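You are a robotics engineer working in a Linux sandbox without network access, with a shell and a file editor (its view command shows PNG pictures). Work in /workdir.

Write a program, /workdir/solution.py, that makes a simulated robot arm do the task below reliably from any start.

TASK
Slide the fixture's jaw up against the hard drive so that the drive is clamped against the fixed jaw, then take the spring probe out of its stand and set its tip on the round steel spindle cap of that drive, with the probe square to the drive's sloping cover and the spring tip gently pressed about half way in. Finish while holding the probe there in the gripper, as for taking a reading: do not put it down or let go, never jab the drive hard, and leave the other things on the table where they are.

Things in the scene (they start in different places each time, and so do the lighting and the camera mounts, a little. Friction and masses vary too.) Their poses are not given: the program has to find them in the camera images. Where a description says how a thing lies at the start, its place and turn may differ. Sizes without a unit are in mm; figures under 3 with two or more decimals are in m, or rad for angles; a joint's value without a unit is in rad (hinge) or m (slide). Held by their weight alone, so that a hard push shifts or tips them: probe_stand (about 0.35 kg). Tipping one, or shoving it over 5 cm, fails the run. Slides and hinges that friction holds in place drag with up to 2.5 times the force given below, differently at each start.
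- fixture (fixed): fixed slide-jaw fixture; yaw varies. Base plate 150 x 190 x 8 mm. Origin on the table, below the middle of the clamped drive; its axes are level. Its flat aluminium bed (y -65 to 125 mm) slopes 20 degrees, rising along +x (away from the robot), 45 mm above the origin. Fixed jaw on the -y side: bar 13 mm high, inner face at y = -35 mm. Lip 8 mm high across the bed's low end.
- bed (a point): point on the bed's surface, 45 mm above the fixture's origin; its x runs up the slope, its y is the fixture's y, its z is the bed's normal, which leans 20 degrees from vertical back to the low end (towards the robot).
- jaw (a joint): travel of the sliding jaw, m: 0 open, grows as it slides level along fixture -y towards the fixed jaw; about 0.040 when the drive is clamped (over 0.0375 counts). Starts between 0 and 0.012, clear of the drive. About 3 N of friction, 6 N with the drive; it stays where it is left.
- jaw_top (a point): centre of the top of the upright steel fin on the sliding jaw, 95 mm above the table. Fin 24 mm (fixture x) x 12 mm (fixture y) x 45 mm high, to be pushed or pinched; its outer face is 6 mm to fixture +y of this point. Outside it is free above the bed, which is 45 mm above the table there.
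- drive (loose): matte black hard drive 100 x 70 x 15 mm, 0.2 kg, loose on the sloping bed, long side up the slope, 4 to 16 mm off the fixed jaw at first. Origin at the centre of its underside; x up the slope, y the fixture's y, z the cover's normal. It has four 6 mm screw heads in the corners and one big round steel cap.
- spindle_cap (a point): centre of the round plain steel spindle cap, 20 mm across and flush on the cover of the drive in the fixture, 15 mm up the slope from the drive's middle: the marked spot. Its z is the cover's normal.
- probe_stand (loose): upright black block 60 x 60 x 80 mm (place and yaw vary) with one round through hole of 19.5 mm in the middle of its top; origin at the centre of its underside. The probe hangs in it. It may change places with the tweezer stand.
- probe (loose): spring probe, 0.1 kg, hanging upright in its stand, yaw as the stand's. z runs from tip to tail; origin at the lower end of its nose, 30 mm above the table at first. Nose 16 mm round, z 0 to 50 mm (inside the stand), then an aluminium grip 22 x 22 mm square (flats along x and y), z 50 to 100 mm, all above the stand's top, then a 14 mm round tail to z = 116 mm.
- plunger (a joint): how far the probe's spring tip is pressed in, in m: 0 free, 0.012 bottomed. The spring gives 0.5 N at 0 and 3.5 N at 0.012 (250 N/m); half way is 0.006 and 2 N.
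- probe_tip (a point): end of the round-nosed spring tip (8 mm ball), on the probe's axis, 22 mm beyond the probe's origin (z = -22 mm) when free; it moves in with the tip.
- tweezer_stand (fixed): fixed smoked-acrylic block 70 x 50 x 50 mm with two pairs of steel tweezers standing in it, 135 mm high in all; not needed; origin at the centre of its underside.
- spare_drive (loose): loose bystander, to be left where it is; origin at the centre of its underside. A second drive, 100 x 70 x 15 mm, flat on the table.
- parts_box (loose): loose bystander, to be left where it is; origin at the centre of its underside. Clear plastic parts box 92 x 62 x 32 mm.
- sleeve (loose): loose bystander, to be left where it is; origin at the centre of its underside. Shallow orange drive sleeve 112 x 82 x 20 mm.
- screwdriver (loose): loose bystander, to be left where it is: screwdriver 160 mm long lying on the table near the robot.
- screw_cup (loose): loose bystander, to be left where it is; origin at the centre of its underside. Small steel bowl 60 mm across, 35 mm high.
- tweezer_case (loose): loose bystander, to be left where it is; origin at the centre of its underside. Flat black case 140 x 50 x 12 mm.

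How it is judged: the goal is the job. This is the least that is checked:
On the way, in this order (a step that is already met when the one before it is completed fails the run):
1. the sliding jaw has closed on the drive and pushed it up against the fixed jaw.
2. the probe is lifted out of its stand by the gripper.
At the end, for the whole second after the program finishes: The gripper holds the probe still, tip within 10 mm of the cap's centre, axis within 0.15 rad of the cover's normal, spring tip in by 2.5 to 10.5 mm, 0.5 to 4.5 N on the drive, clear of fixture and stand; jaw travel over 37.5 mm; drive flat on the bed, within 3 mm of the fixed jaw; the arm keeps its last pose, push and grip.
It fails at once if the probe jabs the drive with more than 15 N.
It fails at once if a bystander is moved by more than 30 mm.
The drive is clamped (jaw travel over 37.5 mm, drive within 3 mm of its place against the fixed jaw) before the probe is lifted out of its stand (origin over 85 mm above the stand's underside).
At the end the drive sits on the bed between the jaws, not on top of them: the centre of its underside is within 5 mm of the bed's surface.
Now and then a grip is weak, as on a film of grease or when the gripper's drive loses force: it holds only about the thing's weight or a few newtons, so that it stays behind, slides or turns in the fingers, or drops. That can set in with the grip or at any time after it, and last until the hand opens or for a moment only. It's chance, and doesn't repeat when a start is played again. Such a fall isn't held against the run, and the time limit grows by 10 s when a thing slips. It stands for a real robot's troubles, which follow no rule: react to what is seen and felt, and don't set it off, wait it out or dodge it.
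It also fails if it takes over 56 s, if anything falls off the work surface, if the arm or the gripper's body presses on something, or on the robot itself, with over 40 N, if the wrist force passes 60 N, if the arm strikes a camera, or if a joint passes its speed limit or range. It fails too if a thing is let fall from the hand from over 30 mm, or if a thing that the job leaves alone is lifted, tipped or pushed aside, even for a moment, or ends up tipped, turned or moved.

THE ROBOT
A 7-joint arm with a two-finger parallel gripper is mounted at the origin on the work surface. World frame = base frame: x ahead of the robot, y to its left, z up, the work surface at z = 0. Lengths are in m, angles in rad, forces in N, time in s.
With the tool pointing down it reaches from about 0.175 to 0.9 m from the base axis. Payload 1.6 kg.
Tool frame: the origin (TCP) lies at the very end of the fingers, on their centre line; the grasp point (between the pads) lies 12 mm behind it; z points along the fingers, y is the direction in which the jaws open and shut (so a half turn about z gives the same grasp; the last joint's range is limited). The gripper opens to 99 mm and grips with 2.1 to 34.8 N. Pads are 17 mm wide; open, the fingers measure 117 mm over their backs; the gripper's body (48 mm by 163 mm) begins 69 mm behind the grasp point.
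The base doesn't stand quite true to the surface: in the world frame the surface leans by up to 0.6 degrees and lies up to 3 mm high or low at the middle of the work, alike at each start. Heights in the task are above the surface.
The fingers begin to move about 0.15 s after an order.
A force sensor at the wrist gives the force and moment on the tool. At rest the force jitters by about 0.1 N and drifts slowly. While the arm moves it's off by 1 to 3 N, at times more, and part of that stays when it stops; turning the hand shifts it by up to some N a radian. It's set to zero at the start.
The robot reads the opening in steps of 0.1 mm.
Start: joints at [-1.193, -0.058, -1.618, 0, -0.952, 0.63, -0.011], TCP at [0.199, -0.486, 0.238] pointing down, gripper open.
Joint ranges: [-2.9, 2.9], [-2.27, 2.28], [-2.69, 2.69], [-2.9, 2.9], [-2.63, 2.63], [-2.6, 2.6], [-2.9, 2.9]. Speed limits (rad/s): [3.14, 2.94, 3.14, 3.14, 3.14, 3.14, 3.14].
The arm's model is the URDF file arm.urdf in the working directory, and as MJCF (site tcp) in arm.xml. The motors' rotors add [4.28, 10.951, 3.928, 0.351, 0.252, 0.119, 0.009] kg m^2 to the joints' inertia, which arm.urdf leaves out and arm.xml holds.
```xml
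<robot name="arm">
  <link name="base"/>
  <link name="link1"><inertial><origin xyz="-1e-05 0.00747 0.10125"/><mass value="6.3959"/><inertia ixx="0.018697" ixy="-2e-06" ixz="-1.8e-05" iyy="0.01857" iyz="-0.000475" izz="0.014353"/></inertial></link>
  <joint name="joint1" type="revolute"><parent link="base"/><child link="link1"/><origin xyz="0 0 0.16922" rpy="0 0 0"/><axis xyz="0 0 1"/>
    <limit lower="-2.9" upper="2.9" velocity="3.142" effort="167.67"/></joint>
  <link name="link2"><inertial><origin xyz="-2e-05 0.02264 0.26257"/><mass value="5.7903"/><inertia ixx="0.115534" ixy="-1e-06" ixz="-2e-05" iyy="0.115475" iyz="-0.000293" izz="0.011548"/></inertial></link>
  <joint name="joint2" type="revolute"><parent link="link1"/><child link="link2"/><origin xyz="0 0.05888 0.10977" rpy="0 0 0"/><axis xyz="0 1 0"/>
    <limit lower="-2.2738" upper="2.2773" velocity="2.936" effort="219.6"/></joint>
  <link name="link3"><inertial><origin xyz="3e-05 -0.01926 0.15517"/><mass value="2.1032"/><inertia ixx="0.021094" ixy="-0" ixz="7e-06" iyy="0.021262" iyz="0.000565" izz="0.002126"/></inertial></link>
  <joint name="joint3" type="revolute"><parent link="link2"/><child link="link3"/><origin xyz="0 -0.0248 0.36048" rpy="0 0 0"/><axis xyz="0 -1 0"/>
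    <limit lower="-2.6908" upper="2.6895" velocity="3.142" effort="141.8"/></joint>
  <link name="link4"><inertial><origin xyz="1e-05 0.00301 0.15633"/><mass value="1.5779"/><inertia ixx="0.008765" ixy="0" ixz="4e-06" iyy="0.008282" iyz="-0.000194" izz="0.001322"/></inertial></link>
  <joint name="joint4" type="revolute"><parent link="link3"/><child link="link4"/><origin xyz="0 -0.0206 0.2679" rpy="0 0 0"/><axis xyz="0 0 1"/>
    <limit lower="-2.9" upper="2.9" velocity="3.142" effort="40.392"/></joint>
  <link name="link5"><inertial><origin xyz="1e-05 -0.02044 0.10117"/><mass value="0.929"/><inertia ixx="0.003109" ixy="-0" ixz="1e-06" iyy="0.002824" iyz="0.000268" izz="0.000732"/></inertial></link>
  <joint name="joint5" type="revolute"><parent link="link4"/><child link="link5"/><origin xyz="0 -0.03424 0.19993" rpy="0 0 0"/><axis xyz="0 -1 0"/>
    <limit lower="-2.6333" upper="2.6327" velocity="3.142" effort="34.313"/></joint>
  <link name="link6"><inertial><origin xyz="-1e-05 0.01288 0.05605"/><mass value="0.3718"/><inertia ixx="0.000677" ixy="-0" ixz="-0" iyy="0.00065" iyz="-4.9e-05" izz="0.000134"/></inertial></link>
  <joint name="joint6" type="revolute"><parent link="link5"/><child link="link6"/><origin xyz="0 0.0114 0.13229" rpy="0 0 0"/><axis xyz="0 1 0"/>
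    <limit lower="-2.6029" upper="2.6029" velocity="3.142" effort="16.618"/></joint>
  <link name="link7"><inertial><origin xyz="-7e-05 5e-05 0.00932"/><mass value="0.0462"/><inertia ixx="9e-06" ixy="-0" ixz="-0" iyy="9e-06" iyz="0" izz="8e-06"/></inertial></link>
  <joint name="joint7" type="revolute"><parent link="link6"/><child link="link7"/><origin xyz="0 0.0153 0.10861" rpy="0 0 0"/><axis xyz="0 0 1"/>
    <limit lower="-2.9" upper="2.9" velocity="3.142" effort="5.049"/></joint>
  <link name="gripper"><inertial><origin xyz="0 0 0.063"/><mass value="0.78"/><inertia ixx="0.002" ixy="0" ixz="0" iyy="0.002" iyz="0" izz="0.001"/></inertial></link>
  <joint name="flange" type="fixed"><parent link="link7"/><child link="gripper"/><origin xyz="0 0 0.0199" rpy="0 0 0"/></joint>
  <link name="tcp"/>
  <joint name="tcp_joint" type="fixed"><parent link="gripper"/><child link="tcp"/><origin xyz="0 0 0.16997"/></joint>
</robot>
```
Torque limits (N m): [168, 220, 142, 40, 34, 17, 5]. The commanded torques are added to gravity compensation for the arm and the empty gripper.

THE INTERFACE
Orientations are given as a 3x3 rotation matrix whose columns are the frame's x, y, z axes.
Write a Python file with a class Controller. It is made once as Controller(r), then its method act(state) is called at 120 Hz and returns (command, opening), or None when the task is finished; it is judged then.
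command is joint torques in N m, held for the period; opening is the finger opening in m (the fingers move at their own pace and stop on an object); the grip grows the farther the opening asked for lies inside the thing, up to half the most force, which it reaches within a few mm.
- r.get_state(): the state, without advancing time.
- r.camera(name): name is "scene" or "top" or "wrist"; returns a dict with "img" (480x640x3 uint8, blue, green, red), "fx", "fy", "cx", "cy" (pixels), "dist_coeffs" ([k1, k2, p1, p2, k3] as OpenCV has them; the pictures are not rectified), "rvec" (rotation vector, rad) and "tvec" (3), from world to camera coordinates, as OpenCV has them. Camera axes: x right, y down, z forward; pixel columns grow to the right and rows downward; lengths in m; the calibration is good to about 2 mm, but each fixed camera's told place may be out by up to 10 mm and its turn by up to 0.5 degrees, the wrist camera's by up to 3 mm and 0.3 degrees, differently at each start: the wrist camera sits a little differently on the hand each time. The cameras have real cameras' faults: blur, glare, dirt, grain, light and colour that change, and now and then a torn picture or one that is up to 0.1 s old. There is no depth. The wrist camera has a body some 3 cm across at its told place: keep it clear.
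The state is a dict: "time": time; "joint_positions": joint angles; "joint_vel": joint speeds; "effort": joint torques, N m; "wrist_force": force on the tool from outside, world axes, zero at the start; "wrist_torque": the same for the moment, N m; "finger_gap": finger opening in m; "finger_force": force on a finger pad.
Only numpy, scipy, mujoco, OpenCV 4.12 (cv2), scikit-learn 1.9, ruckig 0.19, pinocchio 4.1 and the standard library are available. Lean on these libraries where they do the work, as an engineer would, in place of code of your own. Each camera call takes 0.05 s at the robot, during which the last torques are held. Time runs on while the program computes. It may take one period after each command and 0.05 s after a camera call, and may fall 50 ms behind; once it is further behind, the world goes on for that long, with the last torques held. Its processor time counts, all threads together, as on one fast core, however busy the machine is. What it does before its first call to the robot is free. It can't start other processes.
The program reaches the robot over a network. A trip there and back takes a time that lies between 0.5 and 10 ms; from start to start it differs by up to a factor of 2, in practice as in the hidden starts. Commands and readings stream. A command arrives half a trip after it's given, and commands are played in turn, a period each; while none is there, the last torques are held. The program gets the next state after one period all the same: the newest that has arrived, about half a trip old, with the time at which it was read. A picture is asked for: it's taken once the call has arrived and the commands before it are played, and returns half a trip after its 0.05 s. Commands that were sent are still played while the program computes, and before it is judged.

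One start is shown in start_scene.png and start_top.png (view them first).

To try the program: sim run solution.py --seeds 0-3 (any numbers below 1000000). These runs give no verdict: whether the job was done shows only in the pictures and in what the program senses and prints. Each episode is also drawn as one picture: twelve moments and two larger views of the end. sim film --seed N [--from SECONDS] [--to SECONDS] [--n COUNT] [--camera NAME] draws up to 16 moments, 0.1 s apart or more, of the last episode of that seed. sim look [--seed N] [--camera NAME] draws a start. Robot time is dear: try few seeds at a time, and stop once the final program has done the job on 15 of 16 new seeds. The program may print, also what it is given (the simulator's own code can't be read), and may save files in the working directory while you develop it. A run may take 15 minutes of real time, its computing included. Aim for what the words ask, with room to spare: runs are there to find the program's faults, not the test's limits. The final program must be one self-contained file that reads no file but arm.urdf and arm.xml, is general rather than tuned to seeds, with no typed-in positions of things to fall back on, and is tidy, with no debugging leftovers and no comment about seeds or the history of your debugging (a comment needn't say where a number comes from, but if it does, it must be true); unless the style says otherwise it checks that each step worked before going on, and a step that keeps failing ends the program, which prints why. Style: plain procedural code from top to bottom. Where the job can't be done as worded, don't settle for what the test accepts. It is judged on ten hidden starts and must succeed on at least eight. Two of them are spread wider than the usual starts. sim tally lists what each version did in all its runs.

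View /workdir/start_scene.png

View /workdir/start_top.png

```bash
cd /workdir; ls -la; cat arm.xml; sim --help; nproc; python3 -V
```

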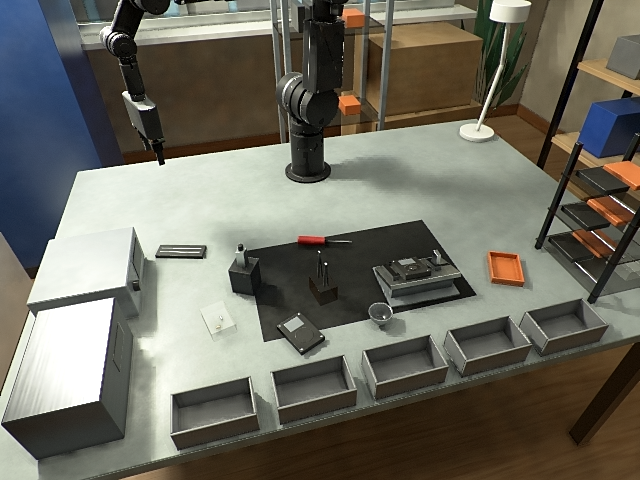

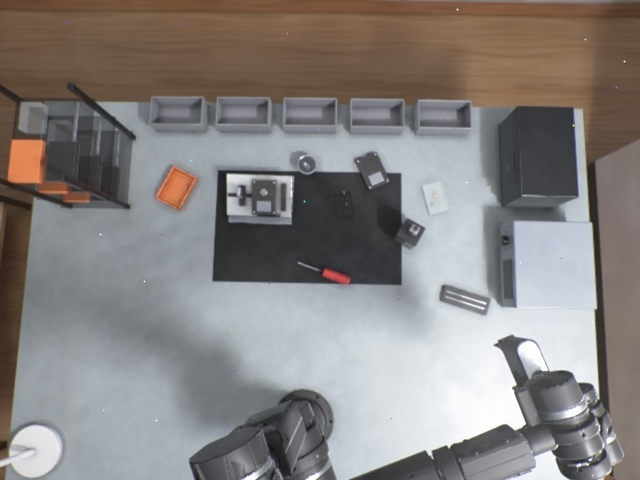

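```text
total 776
drwxr-xr-x  3 agent agent   4096 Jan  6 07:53 .
drwxr-xr-x 23 root  root    4096 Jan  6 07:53 ..
-rw-r--r--  1 agent agent   3472 Jan  1  1970 arm.urdf
-rw-r--r--  1 agent agent   2408 Jan  1  1970 arm.xml
drwxr-xr-x  2 agent agent   4096 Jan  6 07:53 pics
-rw-r--r--  1 agent agent 442690 Jan  1  1970 start_scene.png
-rw-r--r--  1 agent agent 327144 Jan  1  1970 start_top.png
<mujoco model="arm">
  <compiler angle="radian" eulerseq="XYZ"/>
  <worldbody>
    <body name="link1" pos="0 0 0.16922" euler="0 0 0">
      <joint name="joint1" axis="0 0 1" range="-2.9 2.9" armature="4.28"/>
      <inertial pos="-1e-05 0.00747 0.10125" mass="6.3959" fullinertia="0.018697 0.01857 0.014353 -2e-06 -1.8e-05 -0.000475"/>
      <body name="link2" pos="0 0.05888 0.10977" euler="0 0 0">
        <joint name="joint2" axis="0 1 0" range="-2.2738 2.2773" armature="11"/>
        <inertial pos="-2e-05 0.02264 0.26257" mass="5.7903" fullinertia="0.115534 0.115475 0.011548 -1e-06 -2e-05 -0.000293"/>
        <body name="link3" pos="0 -0.0248 0.36048" euler="0 0 0">
          <joint name="joint3" axis="0 -1 0" range="-2.6908 2.6895" armature="3.93"/>
          <inertial pos="3e-05 -0.01926 0.15517" mass="2.1032" fullinertia="0.021094 0.021262 0.002126 -0 7e-06 0.000565"/>
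          <body name="link4" pos="0 -0.0206 0.2679" euler="0 0 0">
            <joint name="joint4" axis="0 0 1" range="-2.9 2.9" armature="0.351"/>
            <inertial pos="1e-05 0.00301 0.15633" mass="1.5779" fullinertia="0.008765 0.008282 0.001322 0 4e-06 -0.000194"/>
            <body name="link5" pos="0 -0.03424 0.19993" euler="0 0 0">
              <joint name="joint5" axis="0 -1 0" range="-2.6333 2.6327" armature="0.252"/>
              <inertial pos="1e-05 -0.02044 0.10117" mass="0.929" fullinertia="0.003109 0.002824 0.000732 -0 1e-06 0.000268"/>
              <body name="link6" pos="0 0.0114 0.13229" euler="0 0 0">
                <joint name="joint6" axis="0 1 0" range="-2.6029 2.6029" armature="0.119"/>
                <inertial pos="-1e-05 0.01288 0.05605" mass="0.3718" fullinertia="0.000677 0.00065 0.000134 -0 -0 -4.9e-05"/>
                <body name="link7" pos="0 0.0153 0.10861" euler="0 0 0">
                  <joint name="joint7" axis="0 0 1" range="-2.9 2.9" armature="0.00923"/>
                  <inertial pos="-7e-05 5e-05 0.00932" mass="0.0462" fullinertia="9e-06 9e-06 8e-06 -0 -0 0"/>
                  <body name="gripper" pos="0 0 0.0199" euler="0 0 0">
                    <inertial pos="0 0 0.063" mass="0.78" diaginertia="0.002 0.002 0.001"/>
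                    <site name="tcp" pos="0 0 0.16997"/>
                  </body>
                </body>
              </body>
            </body>
          </body>
        </body>
      </body>
    </body>
  </worldbody>
</mujoco>usage: sim [-h] {run,look,film,tally} ...

positional arguments:
  {run,look,film,tally}

options:
  -h, --help            show this help message and exit
4
Python 3.13.15
```

```bash
cd /workdir; for c in run look film tally; do sim $c --help; done; for s in 1 2 3 4 5 6; do sim look --seed $s --camera top; done; sim look --seed 1 --camera wrist; ls pics
```

```text
usage: sim run [-h] [--seeds SEEDS] [--film] program

positional arguments:
  program

options:
  -h, --help     show this help message and exit
  --seeds SEEDS
  --film
usage: sim look [-h] [--seed SEED] [--camera CAMERA]

options:
  -h, --help       show this help message and exit
  --seed SEED
  --camera CAMERA
usage: sim film [-h] [--seed SEED] [--from START] [--to STOP] [--n N]
                [--camera CAMERA]

options:
  -h, --help       show this help message and exit
  --seed SEED
  --from START
  --to STOP
  --n N
  --camera CAMERA
usage: sim tally [-h] [program]

positional arguments:
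  program

options:
  -h, --help  show this help message and exit
picture: /workdir/pics/look_1.png
picture: /workdir/pics/look_2.png
picture: /workdir/pics/look_3.png
picture: /workdir/pics/look_4.png
picture: /workdir/pics/look_5.png
picture: /workdir/pics/look_6.png
picture: /workdir/pics/look_7.png
look_1.png
look_2.png
look_3.png
look_4.png
look_5.png
look_6.png
look_7.png
```

```bash
cd /workdir; python3 -c "
import cv2,numpy as np
I=[cv2.imread(f'pics/look_{i}.png') for i in range(1,7)]
print(I[0].shape)
cv2.imwrite('m.png',np.vstack([np.hstack(I[0:2]),np.hstack(I[2:4]),np.hstack(I[4:6])]))"
```

View /workdir/m.png

View /workdir/pics/look_7.png

```text
(480, 640, 3)
```

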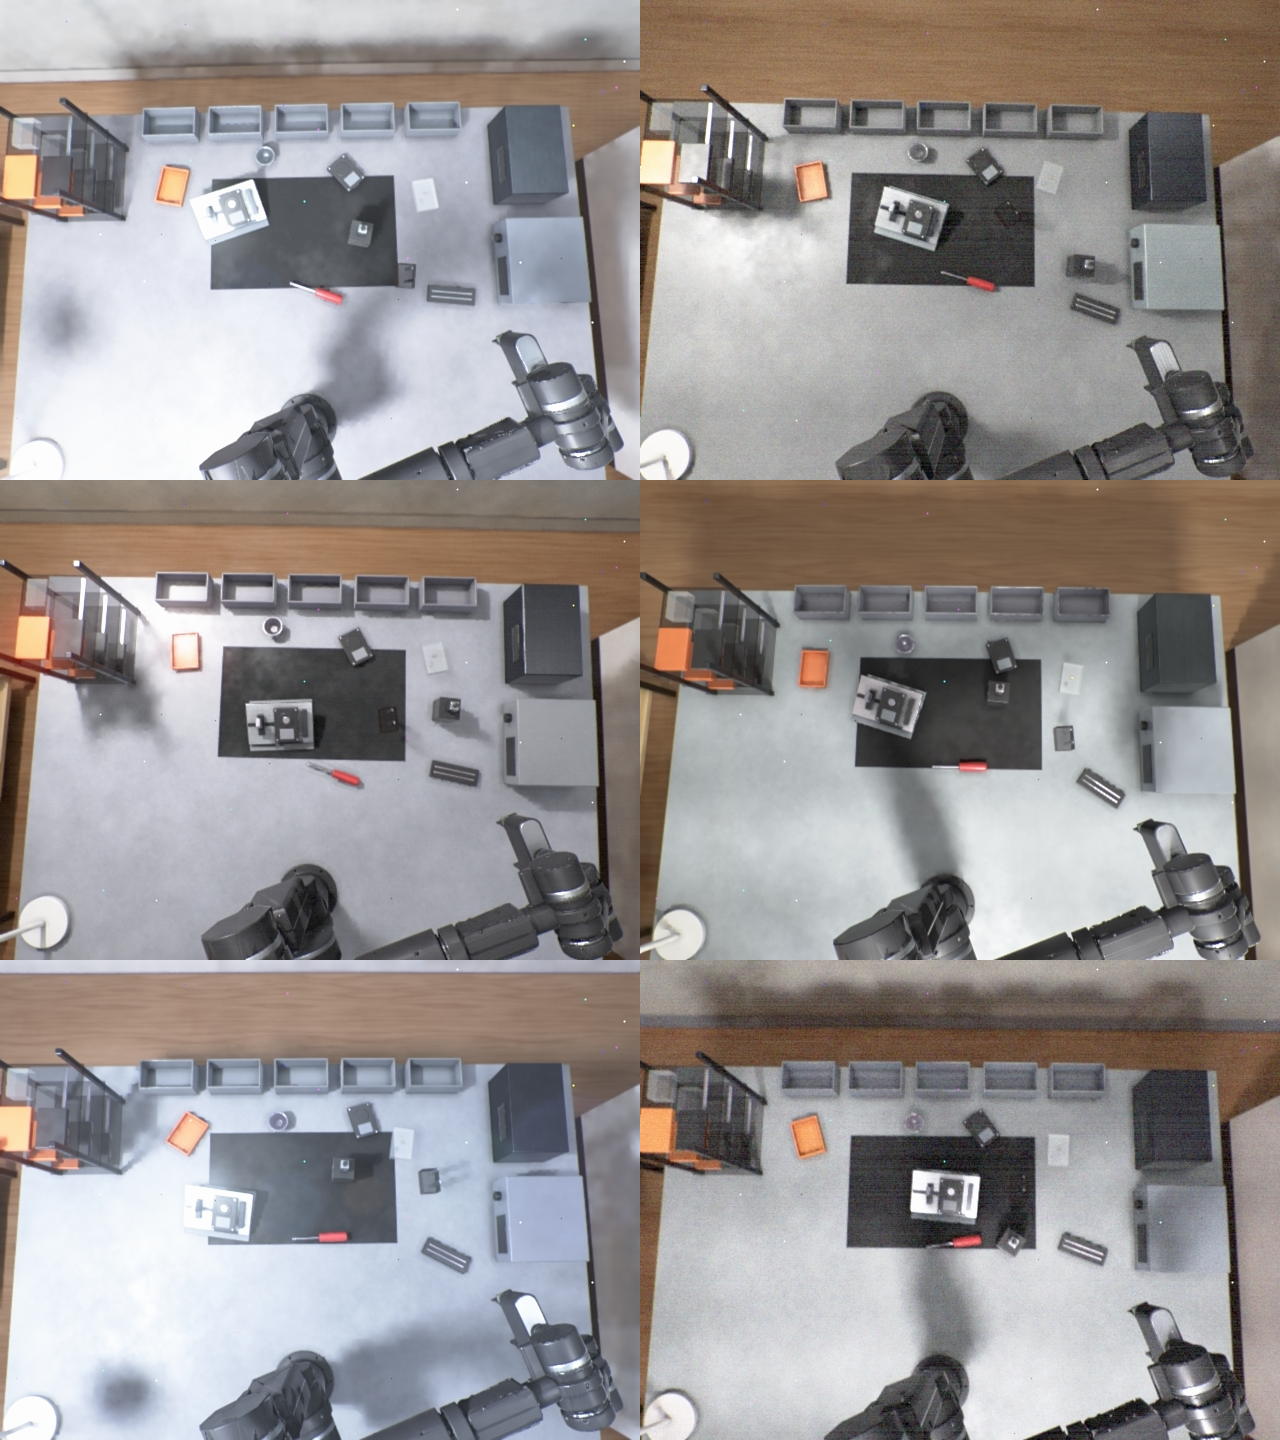

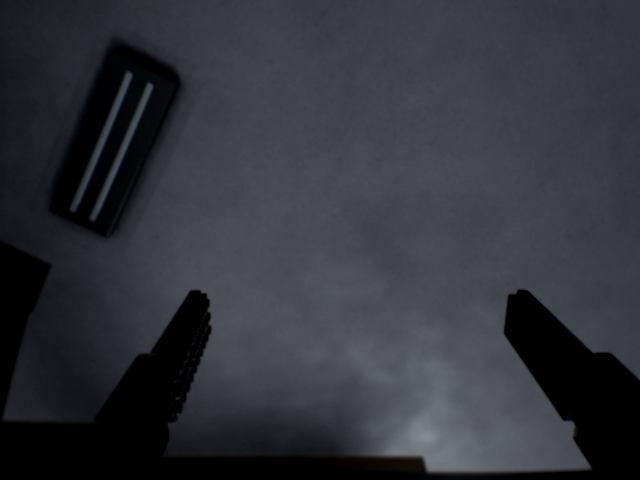

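```bash
mkdir -p /workdir/dev /workdir/data; cd /workdir; cat > dev/p0.py <<'E'
import numpy as np, pickle, time, os
class Controller:
    def __init__(s,r):
        s.r=r; s.n=0
    def act(s,st):
        s.n+=1
        if s.n==3:
            c={k:s.r.camera(k) for k in('scene','top','wrist')}
            for k in c: print(k,{a:b for a,b in c[k].items() if a!='img'})
            print(st, os.getcwd())
            pickle.dump((c,st),open('data/p0.pkl','wb'))
        if s.n>6: return None
        return np.zeros(7),0.099
E
sim run dev/p0.py --seeds 0; ls data pics
```

```text
seed 0: ran (1.5 s)
  peaks (forces smoothed over 0.04 s; joint_speed as a share of its limit): {'wrist_N': 0.02, 'joint_speed': 0.0}
  printed:
    scene {'fx': 432.1133333333333, 'fy': 431.56666666666666, 'cx': 324.15333333333336, 'cy': 239.78666666666666, 'dist_coeffs': array([-0.0562 ,  0.06441,  0.0006 ,  0.00081, -0.02084]), 'rvec': array([ 1.90776386,  1.43022928, -0.63872267]), 'tvec': array([-0.09309077, -0.26840578,  1.60836108])}
    top {'fx': 435.7, 'fy': 435.16, 'cx': 324.36, 'cy': 240.75, 'dist_coeffs': array([-0.05472,  0.05893, -0.00073,  0.0007 , -0.01938]), 'rvec': array([ 2.14912517, -2.17080843,  0.134332  ]), 'tvec': array([-0.06310914,  0.52659301,  1.21972529])}
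    wrist {'fx': 487.3, 'fy': 487.3, 'cx': 311.8, 'cy': 209.8, 'dist_coeffs': array([ 0.16, -0.22,  0.  ,  0.  ,  0.  ]), 'rvec': array([-0.5892664 ,  2.98914397,  0.4693052 ]), 'tvec': array([0.01778746, 0.45943477, 0.55533999])}
    {'time': 0.0167, 'joint_positions': array([-1.19329253e+00, -5.72200225e-02, -1.61849838e+00,  5.67989080e-05,
           -9.51939074e-01,  6.29791961e-01, -1.13177348e-02]), 'joint_vel': array([ 1.27338270e-03, -9.30891311e-05,  2.08204832e-04, -6.80093053e-04,
            2.35342090e-03, -1.24135944e-03, -5.32314068e-04]), 'effort': array([ 8.11868549e-02, -1.89625576e+01,  2.10351532e+01, -5.22720708e-01,
            1.46929756e+00, -1.96666066e-02, -2.84077729e-03]), 'wrist_force': array([0.06649738, 0.02031917, 0.01035828]), 'wrist_torque': array([ 0.00033163,  0.01151539, -0.00031754]), 'finger_force': 0.0, 'finger_gap': 0.099167} /workdir
seed 0 drawn, picture: /workdir/pics/film_1_0.png
1 run
data:
p0.pkl

pics:
film_1_0.png
look_1.png
look_2.png
look_3.png
look_4.png
look_5.png
look_6.png
look_7.png
```

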